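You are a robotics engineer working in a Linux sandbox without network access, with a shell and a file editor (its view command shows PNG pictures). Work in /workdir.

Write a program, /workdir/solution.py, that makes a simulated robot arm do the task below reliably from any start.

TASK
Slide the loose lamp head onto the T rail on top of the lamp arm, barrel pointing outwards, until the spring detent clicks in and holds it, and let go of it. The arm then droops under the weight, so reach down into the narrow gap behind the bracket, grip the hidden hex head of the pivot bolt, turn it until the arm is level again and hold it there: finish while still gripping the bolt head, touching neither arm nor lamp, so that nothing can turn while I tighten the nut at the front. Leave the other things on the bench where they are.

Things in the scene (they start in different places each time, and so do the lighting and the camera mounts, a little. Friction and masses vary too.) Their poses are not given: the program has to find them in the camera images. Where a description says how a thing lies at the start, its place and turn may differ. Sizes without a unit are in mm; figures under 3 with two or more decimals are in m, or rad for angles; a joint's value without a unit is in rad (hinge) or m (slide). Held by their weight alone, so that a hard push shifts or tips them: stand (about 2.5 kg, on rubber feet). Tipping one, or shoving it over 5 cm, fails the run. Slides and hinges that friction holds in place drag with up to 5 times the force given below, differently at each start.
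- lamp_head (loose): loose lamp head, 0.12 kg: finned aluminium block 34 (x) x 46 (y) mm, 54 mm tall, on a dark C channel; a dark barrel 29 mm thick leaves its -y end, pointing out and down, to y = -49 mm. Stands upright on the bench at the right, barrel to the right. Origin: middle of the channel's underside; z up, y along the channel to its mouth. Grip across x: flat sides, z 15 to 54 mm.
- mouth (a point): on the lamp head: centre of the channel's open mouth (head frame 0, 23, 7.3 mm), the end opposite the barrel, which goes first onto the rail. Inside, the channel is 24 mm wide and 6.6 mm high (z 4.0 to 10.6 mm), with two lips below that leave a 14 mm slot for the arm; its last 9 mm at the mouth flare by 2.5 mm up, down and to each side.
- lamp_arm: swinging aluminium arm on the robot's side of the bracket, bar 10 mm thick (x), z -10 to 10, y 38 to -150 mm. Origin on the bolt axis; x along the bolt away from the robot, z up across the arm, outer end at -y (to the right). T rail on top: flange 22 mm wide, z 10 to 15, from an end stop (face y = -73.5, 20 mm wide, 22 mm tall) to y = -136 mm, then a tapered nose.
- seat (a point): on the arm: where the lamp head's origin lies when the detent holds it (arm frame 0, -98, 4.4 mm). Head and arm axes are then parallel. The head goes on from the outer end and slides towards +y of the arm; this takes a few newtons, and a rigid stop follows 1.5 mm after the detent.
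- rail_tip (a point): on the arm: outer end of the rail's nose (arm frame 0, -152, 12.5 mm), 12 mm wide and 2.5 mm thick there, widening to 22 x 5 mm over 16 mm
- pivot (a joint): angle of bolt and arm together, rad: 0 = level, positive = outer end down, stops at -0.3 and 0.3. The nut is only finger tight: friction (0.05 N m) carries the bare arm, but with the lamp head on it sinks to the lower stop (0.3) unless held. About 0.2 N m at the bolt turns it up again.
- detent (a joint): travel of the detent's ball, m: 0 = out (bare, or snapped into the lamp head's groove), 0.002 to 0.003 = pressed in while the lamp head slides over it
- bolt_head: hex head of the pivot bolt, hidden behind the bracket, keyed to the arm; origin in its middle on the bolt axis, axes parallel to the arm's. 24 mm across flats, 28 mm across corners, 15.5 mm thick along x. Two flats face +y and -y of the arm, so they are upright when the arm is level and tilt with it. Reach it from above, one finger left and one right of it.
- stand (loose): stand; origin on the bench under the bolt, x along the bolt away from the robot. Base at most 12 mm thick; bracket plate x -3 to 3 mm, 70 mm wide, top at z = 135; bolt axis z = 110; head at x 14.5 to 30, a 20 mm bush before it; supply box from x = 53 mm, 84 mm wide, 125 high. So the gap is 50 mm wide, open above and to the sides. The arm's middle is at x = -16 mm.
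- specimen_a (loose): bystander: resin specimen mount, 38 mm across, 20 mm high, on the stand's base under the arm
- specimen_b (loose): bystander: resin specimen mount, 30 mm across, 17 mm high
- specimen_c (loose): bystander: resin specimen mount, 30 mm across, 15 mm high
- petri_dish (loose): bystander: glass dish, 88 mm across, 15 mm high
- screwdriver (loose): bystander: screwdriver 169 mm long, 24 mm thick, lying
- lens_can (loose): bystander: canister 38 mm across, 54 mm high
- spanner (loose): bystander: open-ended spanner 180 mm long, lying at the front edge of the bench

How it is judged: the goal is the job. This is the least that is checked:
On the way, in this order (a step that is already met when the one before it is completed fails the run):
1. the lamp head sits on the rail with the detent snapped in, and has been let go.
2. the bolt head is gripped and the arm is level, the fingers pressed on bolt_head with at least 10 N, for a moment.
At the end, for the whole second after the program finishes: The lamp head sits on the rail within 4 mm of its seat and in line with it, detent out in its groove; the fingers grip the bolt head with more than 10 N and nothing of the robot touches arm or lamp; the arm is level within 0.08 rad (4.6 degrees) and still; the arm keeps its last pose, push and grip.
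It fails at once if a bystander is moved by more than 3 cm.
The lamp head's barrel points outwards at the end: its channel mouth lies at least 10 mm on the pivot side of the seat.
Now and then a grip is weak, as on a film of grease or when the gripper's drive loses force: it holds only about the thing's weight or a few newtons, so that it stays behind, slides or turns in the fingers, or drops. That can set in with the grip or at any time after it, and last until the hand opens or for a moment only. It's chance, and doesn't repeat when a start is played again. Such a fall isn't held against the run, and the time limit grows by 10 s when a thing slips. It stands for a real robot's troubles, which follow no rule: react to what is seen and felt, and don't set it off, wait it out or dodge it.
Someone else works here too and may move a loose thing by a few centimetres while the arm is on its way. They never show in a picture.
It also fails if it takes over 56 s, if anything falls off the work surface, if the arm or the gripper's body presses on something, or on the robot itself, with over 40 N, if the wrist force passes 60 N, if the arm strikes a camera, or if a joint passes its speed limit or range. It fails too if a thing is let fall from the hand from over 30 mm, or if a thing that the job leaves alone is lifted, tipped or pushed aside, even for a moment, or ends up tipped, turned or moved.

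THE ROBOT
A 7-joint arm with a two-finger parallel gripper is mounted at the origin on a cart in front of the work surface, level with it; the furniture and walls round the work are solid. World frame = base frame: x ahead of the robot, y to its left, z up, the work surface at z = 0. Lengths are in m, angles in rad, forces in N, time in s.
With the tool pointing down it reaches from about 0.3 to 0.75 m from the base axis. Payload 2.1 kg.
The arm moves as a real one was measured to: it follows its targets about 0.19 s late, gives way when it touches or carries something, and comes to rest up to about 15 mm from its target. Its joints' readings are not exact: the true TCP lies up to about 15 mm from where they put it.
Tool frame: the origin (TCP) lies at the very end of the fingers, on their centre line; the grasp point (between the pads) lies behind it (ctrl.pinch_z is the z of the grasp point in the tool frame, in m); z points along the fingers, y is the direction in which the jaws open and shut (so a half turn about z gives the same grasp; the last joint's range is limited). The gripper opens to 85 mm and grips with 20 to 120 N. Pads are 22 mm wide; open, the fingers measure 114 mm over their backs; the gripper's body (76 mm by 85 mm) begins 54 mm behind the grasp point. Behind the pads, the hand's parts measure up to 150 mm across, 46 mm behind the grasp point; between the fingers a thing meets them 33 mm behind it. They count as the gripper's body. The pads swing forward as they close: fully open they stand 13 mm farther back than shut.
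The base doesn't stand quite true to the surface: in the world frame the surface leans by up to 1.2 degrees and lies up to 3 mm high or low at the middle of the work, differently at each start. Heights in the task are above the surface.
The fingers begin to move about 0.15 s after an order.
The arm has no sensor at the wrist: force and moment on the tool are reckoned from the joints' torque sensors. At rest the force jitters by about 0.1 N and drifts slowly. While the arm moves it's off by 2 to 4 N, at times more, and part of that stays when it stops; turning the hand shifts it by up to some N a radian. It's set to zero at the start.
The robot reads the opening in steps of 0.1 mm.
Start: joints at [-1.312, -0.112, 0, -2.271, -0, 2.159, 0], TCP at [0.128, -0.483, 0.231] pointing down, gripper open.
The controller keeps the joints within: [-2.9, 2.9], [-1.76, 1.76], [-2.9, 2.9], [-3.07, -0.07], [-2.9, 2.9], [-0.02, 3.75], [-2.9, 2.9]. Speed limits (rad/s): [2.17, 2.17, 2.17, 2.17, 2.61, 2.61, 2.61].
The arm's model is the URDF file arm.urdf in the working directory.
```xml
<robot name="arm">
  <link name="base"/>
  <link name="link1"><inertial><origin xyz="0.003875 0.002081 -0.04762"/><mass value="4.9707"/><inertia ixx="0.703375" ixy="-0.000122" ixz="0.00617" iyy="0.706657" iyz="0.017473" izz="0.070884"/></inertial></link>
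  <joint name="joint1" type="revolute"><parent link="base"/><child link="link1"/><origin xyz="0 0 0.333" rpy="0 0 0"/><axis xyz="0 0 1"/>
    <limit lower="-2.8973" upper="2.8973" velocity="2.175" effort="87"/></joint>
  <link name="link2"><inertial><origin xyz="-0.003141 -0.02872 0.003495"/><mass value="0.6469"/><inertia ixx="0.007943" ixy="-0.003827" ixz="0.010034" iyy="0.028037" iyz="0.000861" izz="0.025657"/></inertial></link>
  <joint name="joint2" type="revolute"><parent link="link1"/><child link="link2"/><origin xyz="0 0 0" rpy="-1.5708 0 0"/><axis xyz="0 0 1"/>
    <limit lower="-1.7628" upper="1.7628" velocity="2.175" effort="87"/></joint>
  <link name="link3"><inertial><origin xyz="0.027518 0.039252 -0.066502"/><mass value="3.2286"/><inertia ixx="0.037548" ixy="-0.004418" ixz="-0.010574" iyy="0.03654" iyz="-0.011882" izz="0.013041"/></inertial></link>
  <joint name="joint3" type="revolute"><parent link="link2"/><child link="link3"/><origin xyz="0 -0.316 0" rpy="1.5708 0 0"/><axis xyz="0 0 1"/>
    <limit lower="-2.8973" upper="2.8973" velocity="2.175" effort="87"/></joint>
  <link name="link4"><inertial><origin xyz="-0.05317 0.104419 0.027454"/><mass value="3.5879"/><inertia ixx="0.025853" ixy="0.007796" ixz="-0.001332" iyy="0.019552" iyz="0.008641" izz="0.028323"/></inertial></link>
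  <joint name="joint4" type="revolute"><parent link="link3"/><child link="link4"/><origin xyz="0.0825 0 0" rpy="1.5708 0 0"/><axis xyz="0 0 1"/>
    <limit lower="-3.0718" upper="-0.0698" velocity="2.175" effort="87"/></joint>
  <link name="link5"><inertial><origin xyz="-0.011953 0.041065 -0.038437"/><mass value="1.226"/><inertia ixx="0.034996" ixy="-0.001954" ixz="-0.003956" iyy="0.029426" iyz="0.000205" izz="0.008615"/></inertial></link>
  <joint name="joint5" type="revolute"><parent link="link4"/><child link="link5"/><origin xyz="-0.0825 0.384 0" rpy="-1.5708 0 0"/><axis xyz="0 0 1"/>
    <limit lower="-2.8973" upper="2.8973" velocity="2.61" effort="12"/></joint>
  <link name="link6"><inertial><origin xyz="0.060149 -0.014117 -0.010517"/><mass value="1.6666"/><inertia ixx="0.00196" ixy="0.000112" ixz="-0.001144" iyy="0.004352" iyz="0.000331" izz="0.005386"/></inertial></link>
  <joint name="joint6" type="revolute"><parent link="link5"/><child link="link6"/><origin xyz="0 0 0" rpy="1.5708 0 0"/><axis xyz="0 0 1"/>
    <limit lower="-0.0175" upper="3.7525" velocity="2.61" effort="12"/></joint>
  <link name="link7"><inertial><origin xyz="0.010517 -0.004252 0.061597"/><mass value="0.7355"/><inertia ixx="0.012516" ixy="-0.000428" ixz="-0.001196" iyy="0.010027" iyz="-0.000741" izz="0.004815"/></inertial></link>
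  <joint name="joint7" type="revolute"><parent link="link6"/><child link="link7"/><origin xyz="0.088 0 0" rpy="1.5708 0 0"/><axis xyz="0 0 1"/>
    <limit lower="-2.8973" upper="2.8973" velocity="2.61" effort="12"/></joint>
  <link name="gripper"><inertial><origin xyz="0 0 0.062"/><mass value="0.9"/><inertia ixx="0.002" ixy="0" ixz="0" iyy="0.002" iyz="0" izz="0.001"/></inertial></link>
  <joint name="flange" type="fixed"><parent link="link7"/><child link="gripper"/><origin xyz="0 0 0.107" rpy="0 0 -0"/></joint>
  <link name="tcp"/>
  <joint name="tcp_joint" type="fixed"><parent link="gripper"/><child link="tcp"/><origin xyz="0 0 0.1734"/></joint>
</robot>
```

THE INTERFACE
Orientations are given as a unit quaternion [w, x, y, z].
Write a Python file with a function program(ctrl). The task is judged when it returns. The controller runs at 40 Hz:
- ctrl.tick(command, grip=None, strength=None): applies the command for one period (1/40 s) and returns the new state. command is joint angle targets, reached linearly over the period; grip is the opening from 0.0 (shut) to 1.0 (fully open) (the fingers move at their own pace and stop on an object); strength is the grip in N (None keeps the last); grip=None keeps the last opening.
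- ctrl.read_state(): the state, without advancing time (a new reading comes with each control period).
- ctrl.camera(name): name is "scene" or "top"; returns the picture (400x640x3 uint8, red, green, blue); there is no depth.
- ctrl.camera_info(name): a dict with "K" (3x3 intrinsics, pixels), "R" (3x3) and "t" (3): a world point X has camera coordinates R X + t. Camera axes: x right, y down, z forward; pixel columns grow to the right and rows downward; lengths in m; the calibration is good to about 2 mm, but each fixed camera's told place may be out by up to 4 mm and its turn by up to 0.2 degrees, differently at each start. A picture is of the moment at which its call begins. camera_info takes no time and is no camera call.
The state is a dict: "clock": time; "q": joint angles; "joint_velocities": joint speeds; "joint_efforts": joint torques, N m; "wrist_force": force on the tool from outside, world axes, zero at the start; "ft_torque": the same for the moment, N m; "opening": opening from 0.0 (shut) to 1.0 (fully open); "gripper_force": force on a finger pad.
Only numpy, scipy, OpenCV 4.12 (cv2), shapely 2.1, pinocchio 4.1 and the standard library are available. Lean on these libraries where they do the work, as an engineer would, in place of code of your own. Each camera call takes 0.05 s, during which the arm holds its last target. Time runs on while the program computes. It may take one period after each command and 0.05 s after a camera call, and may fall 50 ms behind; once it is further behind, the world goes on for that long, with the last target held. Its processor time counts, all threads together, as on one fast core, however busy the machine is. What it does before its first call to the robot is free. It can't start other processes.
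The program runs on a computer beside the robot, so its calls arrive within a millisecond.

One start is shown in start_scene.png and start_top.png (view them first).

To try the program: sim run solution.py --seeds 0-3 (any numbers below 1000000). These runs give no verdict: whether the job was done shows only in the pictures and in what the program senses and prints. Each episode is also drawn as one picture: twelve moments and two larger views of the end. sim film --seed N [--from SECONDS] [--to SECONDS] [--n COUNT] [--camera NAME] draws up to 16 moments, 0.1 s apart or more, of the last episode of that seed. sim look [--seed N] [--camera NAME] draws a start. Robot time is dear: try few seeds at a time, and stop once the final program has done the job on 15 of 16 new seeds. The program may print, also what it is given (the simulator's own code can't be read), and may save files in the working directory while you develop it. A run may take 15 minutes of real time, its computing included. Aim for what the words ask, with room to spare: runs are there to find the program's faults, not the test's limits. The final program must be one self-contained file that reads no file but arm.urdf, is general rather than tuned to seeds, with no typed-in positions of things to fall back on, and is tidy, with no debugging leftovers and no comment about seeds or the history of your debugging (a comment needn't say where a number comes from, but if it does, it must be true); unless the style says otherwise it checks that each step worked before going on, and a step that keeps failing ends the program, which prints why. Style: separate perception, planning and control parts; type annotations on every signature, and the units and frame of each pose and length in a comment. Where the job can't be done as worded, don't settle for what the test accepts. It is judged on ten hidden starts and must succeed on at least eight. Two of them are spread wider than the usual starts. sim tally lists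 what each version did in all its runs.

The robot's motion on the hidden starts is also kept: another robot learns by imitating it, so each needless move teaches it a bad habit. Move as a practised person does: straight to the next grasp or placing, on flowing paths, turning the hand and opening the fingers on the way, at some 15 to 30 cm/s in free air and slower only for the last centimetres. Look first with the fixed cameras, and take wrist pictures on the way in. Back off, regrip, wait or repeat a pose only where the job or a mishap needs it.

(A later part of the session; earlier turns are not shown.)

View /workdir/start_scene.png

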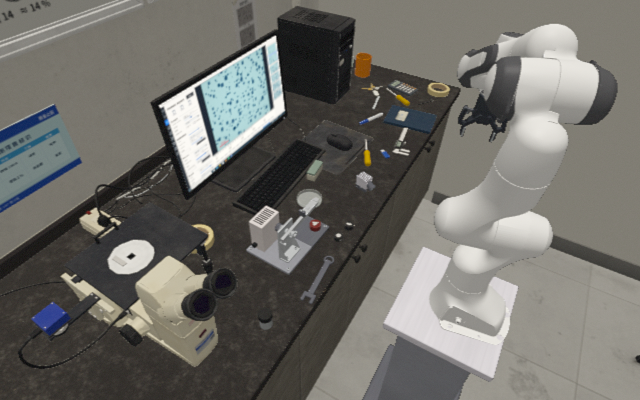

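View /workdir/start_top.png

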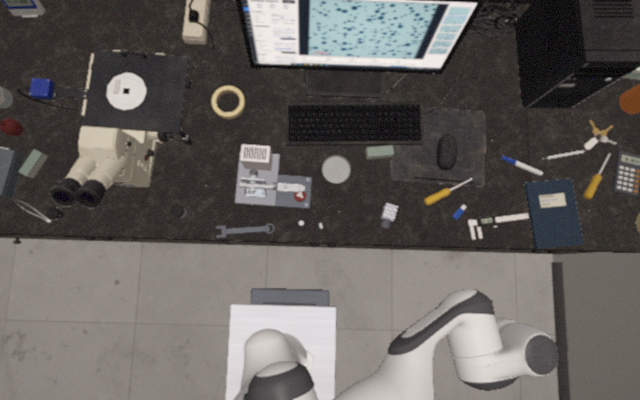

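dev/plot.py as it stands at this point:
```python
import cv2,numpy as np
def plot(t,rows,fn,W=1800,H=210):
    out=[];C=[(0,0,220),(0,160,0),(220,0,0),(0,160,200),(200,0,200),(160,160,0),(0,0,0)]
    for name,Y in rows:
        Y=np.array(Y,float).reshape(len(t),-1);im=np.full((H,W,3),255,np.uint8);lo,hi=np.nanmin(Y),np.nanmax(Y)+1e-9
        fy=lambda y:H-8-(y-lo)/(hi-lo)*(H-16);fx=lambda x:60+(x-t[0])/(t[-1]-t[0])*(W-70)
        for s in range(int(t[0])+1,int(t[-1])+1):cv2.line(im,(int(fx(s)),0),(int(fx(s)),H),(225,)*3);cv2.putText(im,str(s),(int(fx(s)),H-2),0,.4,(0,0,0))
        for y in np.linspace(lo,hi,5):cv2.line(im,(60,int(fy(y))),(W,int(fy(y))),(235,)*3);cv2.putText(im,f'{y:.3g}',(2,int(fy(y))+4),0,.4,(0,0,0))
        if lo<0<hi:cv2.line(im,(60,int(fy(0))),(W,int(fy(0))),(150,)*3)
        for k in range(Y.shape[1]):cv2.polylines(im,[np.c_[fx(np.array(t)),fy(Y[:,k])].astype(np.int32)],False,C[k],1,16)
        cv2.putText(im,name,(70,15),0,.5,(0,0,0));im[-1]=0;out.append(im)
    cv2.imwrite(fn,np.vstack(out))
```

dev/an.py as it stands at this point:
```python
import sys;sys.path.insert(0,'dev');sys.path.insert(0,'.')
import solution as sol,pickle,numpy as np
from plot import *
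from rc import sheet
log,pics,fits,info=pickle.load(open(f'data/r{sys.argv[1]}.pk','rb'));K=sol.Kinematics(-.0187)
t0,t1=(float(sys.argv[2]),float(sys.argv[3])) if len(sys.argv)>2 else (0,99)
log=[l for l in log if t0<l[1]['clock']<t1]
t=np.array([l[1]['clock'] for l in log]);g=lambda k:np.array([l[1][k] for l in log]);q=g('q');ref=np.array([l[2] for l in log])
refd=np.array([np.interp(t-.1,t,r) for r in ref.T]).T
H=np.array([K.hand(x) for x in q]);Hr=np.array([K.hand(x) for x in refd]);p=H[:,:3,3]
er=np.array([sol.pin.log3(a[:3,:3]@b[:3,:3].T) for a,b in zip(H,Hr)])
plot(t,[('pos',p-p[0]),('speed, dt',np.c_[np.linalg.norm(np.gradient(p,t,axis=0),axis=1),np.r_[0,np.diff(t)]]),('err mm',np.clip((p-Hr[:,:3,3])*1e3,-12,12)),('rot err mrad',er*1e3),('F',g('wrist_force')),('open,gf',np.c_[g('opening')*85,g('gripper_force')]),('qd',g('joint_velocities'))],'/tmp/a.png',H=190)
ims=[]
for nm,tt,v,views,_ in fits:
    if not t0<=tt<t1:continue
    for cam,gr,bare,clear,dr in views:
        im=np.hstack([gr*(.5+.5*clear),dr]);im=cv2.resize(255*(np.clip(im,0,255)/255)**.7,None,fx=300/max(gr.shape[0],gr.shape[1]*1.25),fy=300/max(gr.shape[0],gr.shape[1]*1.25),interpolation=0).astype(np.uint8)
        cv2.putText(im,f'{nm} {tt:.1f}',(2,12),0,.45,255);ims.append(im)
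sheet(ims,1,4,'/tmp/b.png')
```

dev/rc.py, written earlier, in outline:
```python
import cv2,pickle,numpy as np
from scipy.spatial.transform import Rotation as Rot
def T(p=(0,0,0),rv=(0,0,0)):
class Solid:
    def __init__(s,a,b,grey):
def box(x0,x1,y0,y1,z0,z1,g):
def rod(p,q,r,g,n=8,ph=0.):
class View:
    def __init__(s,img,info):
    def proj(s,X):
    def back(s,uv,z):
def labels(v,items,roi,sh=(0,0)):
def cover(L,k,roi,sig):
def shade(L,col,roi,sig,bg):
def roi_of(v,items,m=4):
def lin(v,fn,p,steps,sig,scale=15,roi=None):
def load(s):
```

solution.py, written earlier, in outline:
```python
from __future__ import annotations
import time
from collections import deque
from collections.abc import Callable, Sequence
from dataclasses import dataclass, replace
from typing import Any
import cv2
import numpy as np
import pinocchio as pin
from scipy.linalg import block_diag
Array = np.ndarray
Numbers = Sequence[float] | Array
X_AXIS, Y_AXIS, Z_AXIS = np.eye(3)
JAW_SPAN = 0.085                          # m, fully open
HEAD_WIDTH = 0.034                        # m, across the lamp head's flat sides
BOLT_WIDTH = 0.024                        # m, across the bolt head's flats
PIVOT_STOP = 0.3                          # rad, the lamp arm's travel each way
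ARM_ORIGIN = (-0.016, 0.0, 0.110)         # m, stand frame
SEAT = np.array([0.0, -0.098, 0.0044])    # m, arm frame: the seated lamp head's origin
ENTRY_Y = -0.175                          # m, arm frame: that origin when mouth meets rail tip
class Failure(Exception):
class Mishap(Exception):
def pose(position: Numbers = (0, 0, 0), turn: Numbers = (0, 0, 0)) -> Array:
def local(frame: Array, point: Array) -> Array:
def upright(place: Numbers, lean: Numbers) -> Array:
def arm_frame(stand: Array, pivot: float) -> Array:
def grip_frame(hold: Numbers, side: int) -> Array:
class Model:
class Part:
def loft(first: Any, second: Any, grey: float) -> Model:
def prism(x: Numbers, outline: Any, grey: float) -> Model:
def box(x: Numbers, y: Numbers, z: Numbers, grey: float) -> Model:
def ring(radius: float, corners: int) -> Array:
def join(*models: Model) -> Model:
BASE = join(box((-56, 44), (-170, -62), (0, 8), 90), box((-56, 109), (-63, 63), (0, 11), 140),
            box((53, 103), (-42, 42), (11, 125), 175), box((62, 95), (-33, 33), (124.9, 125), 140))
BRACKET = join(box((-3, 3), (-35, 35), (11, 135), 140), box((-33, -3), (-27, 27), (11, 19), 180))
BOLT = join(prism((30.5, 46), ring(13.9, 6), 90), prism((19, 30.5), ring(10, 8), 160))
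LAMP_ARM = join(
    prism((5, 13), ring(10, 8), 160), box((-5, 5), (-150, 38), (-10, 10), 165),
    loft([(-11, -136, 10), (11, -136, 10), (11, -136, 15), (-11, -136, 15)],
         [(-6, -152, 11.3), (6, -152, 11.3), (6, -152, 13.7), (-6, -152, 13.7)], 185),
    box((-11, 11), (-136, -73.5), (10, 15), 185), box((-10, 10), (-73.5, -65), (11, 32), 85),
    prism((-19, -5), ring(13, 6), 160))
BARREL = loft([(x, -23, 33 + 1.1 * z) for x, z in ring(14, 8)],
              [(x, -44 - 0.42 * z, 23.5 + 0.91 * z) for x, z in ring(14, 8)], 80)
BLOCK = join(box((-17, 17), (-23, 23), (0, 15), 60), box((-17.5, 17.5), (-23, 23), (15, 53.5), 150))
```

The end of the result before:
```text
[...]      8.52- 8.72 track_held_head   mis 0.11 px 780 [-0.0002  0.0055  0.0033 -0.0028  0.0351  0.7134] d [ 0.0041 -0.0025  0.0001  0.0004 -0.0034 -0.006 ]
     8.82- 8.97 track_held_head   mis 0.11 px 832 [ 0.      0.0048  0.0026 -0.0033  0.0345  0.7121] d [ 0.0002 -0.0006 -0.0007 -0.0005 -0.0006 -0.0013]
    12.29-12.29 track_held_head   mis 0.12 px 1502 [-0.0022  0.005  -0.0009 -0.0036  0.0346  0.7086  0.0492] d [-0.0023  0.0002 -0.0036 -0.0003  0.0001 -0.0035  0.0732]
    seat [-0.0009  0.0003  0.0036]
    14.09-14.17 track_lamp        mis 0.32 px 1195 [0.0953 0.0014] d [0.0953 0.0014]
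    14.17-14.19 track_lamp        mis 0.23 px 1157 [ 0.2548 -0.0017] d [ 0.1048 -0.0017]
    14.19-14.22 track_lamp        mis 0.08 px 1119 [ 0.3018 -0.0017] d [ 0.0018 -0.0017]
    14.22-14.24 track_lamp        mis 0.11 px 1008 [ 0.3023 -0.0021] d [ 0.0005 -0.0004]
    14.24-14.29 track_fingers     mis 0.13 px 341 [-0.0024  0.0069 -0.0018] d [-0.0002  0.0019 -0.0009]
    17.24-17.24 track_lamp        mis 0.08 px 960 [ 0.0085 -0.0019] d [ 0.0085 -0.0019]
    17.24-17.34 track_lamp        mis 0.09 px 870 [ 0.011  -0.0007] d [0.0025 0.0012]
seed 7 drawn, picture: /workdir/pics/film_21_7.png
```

```bash
cd /workdir; cat > dev/push.py <<'E'
import sys;sys.path.insert(0,'dev');sys.path.insert(0,'.')
import solution as sol,pickle,numpy as np
from plot import *
K=sol.Kinematics(-.0187);rows=[]
for s in sys.argv[1:]:
    log,pics,fits,info=pickle.load(open(f'data/r{s}.pk','rb'))
    k=[i for i,f in enumerate(fits) if f[0]=='track_held_head'];f=fits[k[-2]];e=f[4];v=f[2];t0=f[1];t1=fits[k[-1]][1]
    A=sol.arm_frame(sol.upright(e['stand_place'],e['lean']),e['pivot']);G=np.linalg.inv(sol.grip_frame(v[3:6],int(e['side'])))
    L=[l for l in log if t1-3.2<l[1]['clock']<t1+.3];t=np.array([l[1]['clock'] for l in L])-t1
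    P=np.array([sol.local(A,(sol.pose(v[:3])@K.hand(l[1]['q'])@G)[:3,3])-sol.SEAT for l in L])*1e3
    Fo=np.array([(l[1]['wrist_force']-L[-20][3])@A[:3,:3] for l in L]);T=np.linspace(-3.1,.2,140)
    rows.append((f'{s}: F xyz, pos x(yel) y/10(mag) z(cyan); end y={P[:,1].max():.1f}',np.array([np.interp(T,t,y) for y in np.c_[Fo,P*[1,.1,1]].T]).T))
plot(T,rows,'/tmp/a.png',W=1400,H=220)
E
python dev/push.py 0 1 2 3 5 6 7; cp /tmp/a.png /tmp/c.png; python dev/an.py 6
```

View /tmp/c.png

View /tmp/a.png

View /workdir/pics/film_20_6.png

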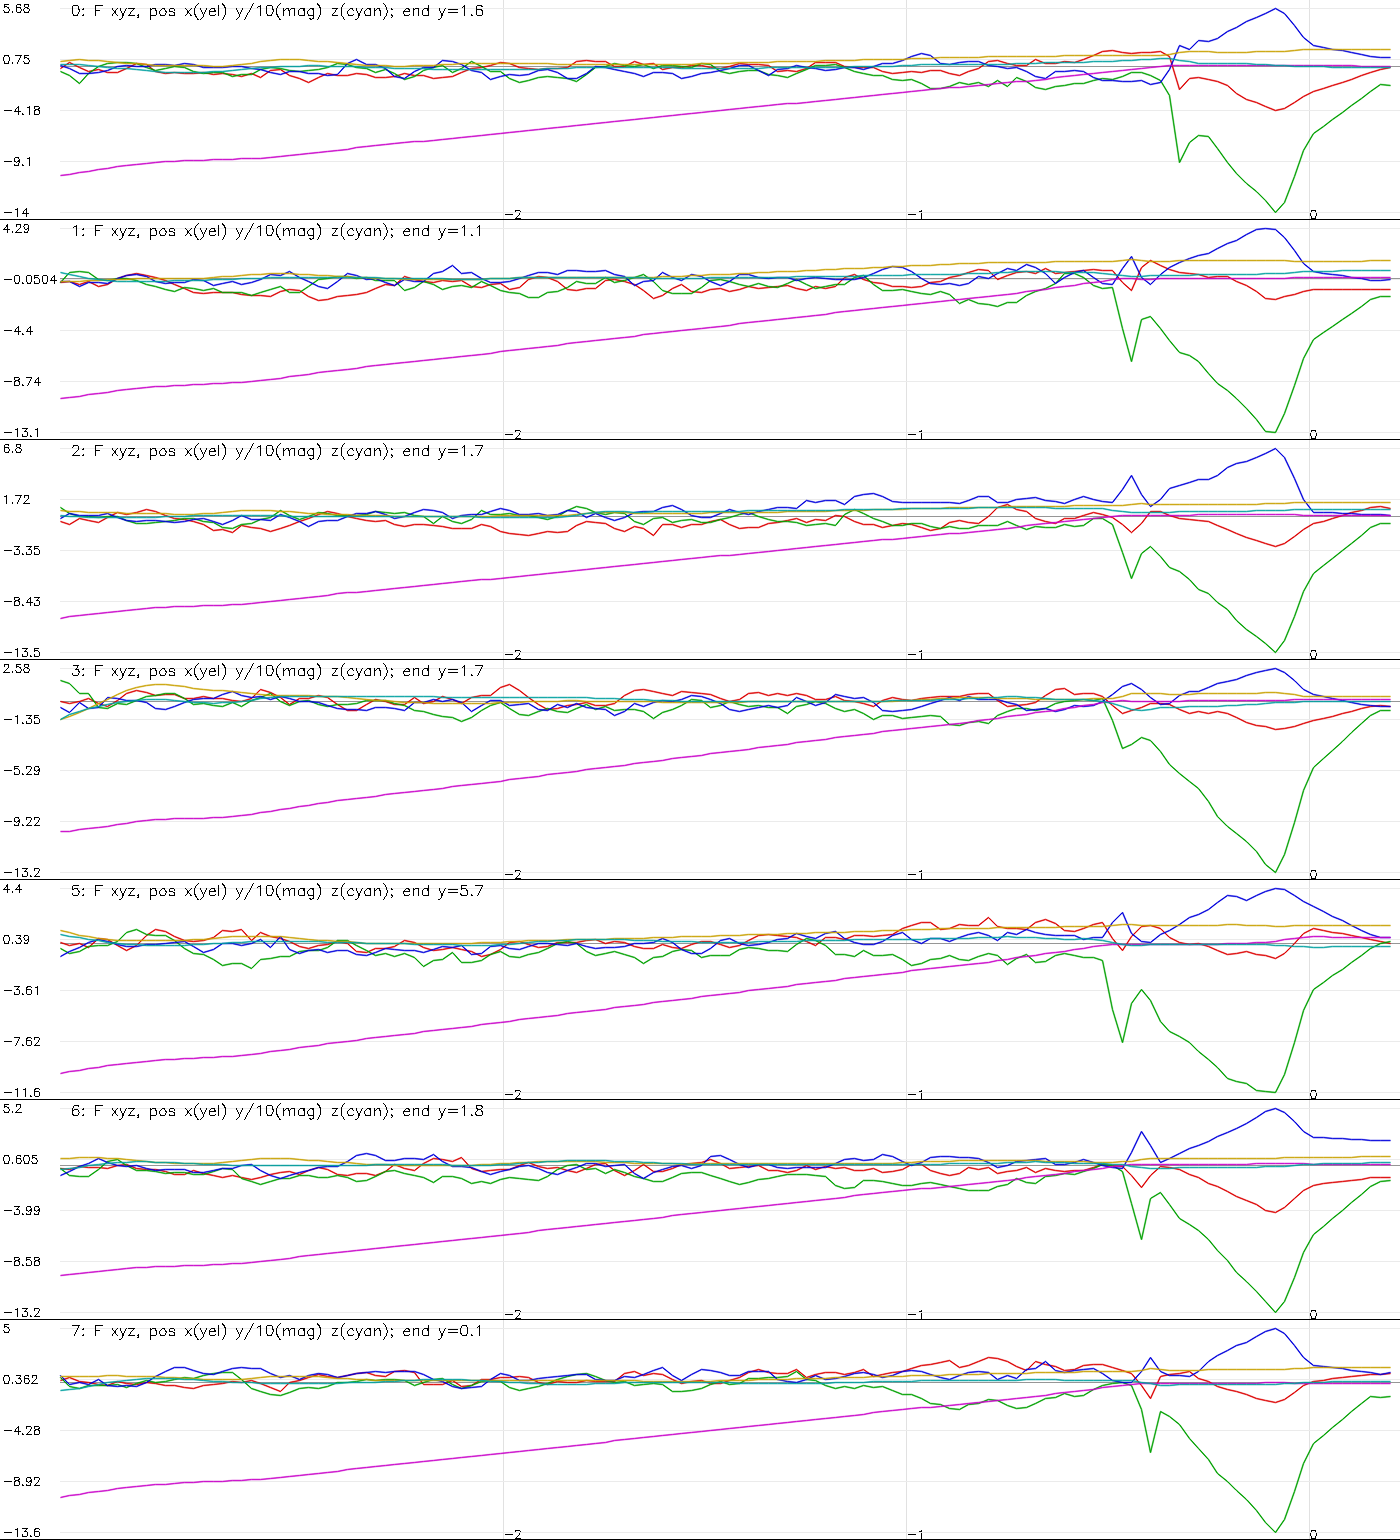

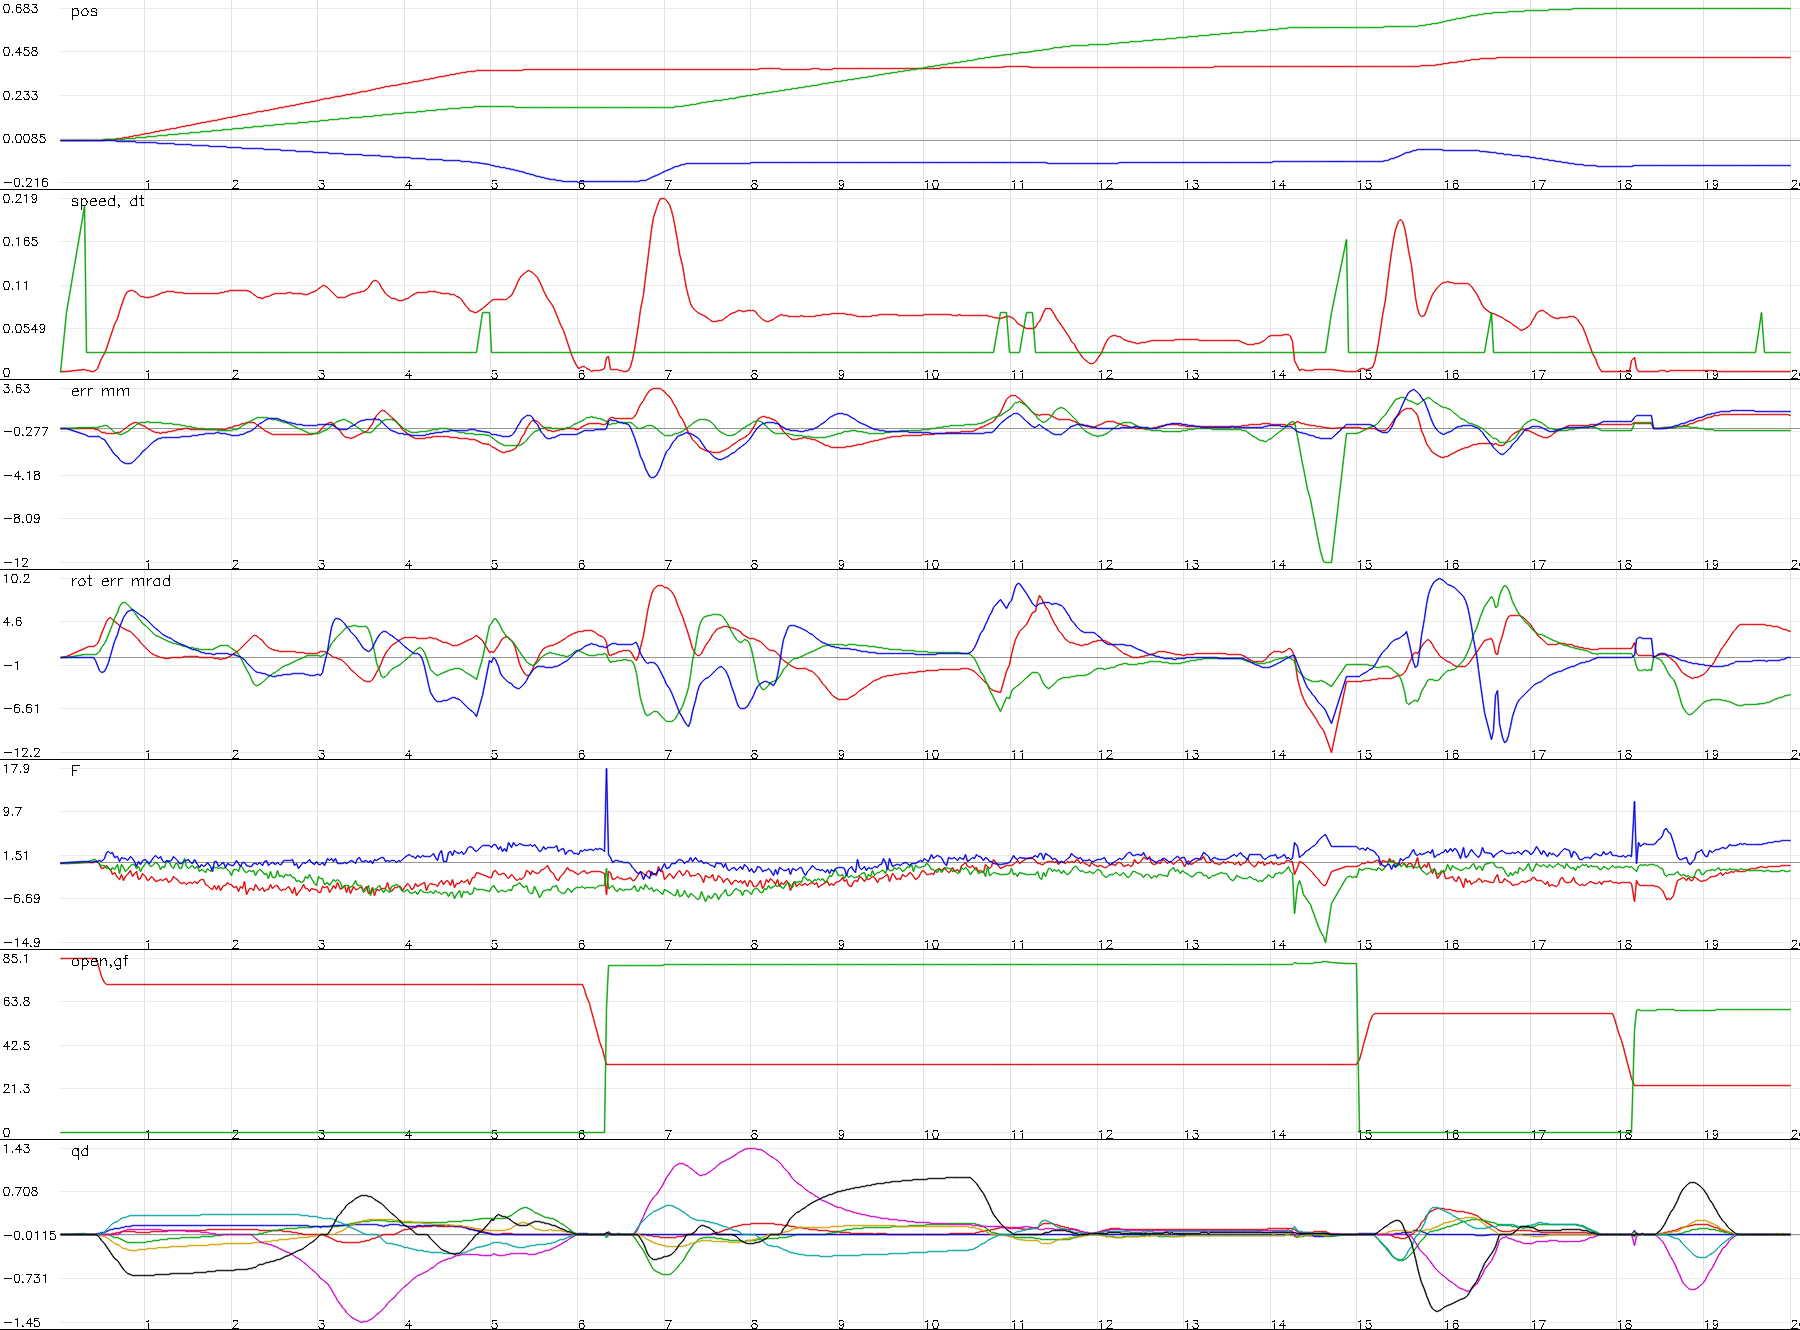

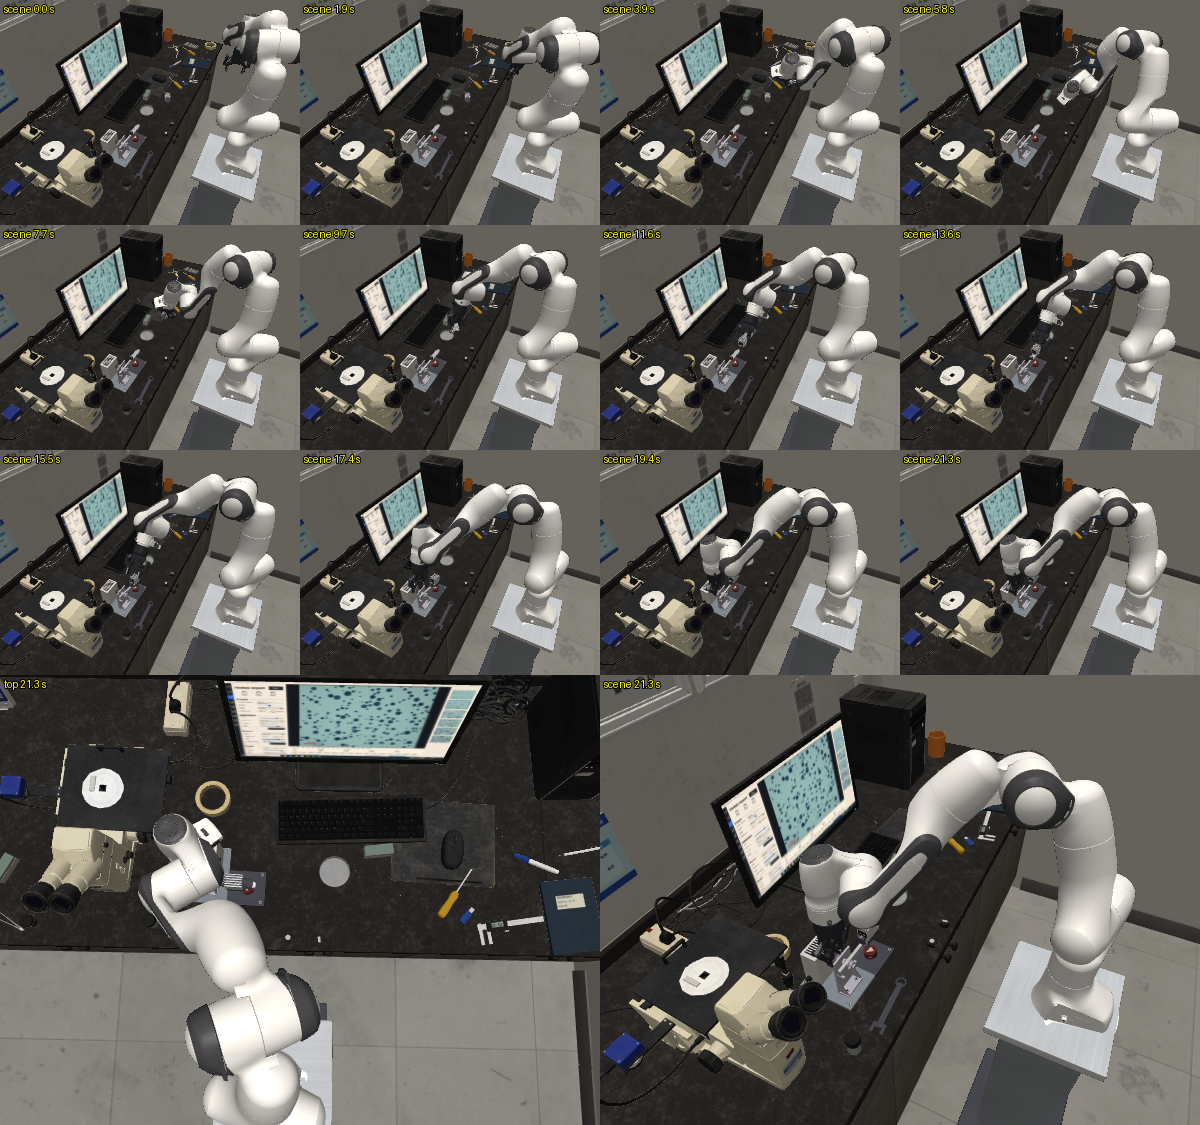

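```bash
cd /workdir; cat > dev/micro.py <<'E'
import sys;sys.path.insert(0,'dev');sys.path.insert(0,'.')
from rc import *
import solution as sol
np.set_printoptions(suppress=True,linewidth=170,precision=3)
t,s=load(0)
cv2.imwrite('/tmp/a.png',np.hstack([cv2.resize(255*(t.img[30:230,20:260]/255)**.6,None,fx=4,fy=4),cv2.resize(255*(s.img[180:380,60:300]/255)**.6,None,fx=4,fy=4)]))
K=sol.Kinematics(-.0187)
for x,y,yaw in((.56,.2,-.15),(.49,.21,.15),(.46,.25,.25),(.6,.25,-.25)):
  for el in(-.3,0,.3,.6):
    H=sol.bolt_frame(sol.arm_frame(sol.upright([x,y,0,yaw],[0,0]),0),0,False);st=sol.to_stance(H,0);st[6]=el;q=np.array([0,.3,0,-2,0,2.3,0.])
    for _ in range(5):q=K.solve(st,q)
    c=K.capsules(q,sol.LINK_CAPSULES);b=max(((e[1]+r,e) for es,r in c[2:] for e in es),key=lambda a:a[0])
    print(x,y,el,q,'max y',round(b[0],3),b[1],'sv',np.linalg.svd(np.vstack([K.jacobian(q),np.eye(7)[2]]))[1][-1].round(3))
E
python dev/micro.py
```

View /tmp/a.png

```text
0.56 0.2 -0.3 [ 0.607  0.425 -0.3   -1.951  0.172  2.352  0.36 ] max y 0.311 [0.483 0.256 0.376] sv 0.18
0.56 0.2 0 [ 0.323  0.407 -0.    -1.954 -0.     2.361  0.473] max y 0.299 [0.477 0.244 0.376] sv 0.185
0.56 0.2 0.3 [ 0.04   0.425  0.3   -1.951 -0.172  2.352  0.586] max y 0.286 [0.472 0.231 0.376] sv 0.18
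0.56 0.2 0.6 [-0.238  0.487  0.6   -1.942 -0.368  2.319  0.713] max y 0.272 [0.469 0.217 0.376] sv 0.162
0.49 0.21 -0.3 [ 0.692  0.271 -0.3   -2.185  0.123  2.441  0.158] max y 0.318 [0.408 0.263 0.376] sv 0.194
0.49 0.21 0 [ 0.393  0.259  0.    -2.186 -0.     2.445  0.243] max y 0.309 [0.404 0.254 0.376] sv 0.206
0.49 0.21 0.3 [ 0.095  0.271  0.3   -2.185 -0.123  2.441  0.329] max y 0.299 [0.401 0.244 0.376] sv 0.194
0.49 0.21 0.6 [-0.202  0.314  0.6   -2.179 -0.268  2.423  0.429] max y 0.288 [0.398 0.233 0.376] sv 0.158
0.46 0.25 -0.3 [ 0.786  0.247 -0.3   -2.22   0.114  2.453  0.157] max y 0.35 [0.373 0.295 0.376] sv 0.195
0.46 0.25 0 [ 0.486  0.236  0.    -2.221 -0.     2.457  0.236] max y 0.341 [0.37  0.286 0.376] sv 0.209
0.46 0.25 0.3 [ 0.186  0.247  0.3   -2.22  -0.114  2.453  0.316] max y 0.332 [0.368 0.277 0.376] sv 0.195
0.46 0.25 0.6 [-0.113  0.286  0.6   -2.215 -0.249  2.438  0.41 ] max y 0.321 [0.367 0.266 0.376] sv 0.155
0.6 0.25 -0.3 [ 0.633  0.573 -0.3   -1.714  0.208  2.255  0.496] max y 0.355 [0.52  0.3   0.376] sv 0.158
0.6 0.25 0 [ 0.371  0.551 -0.    -1.718 -0.     2.268  0.622] max y 0.341 [0.514 0.286 0.376] sv 0.161
0.6 0.25 0.3 [ 0.11   0.573  0.3   -1.714 -0.208  2.255  0.747] max y 0.327 [0.51  0.272 0.376] sv 0.158
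0.6 0.25 0.6 [-0.141  0.645  0.6   -1.701 -0.437  2.209  0.881] max y 0.311 [0.507 0.256 0.376] sv 0.15
[ WARN:0@0.379] global loadsave.cpp:1063 imwrite_ Unsupported depth image for selected encoder is fallbacked to CV_8U.
```

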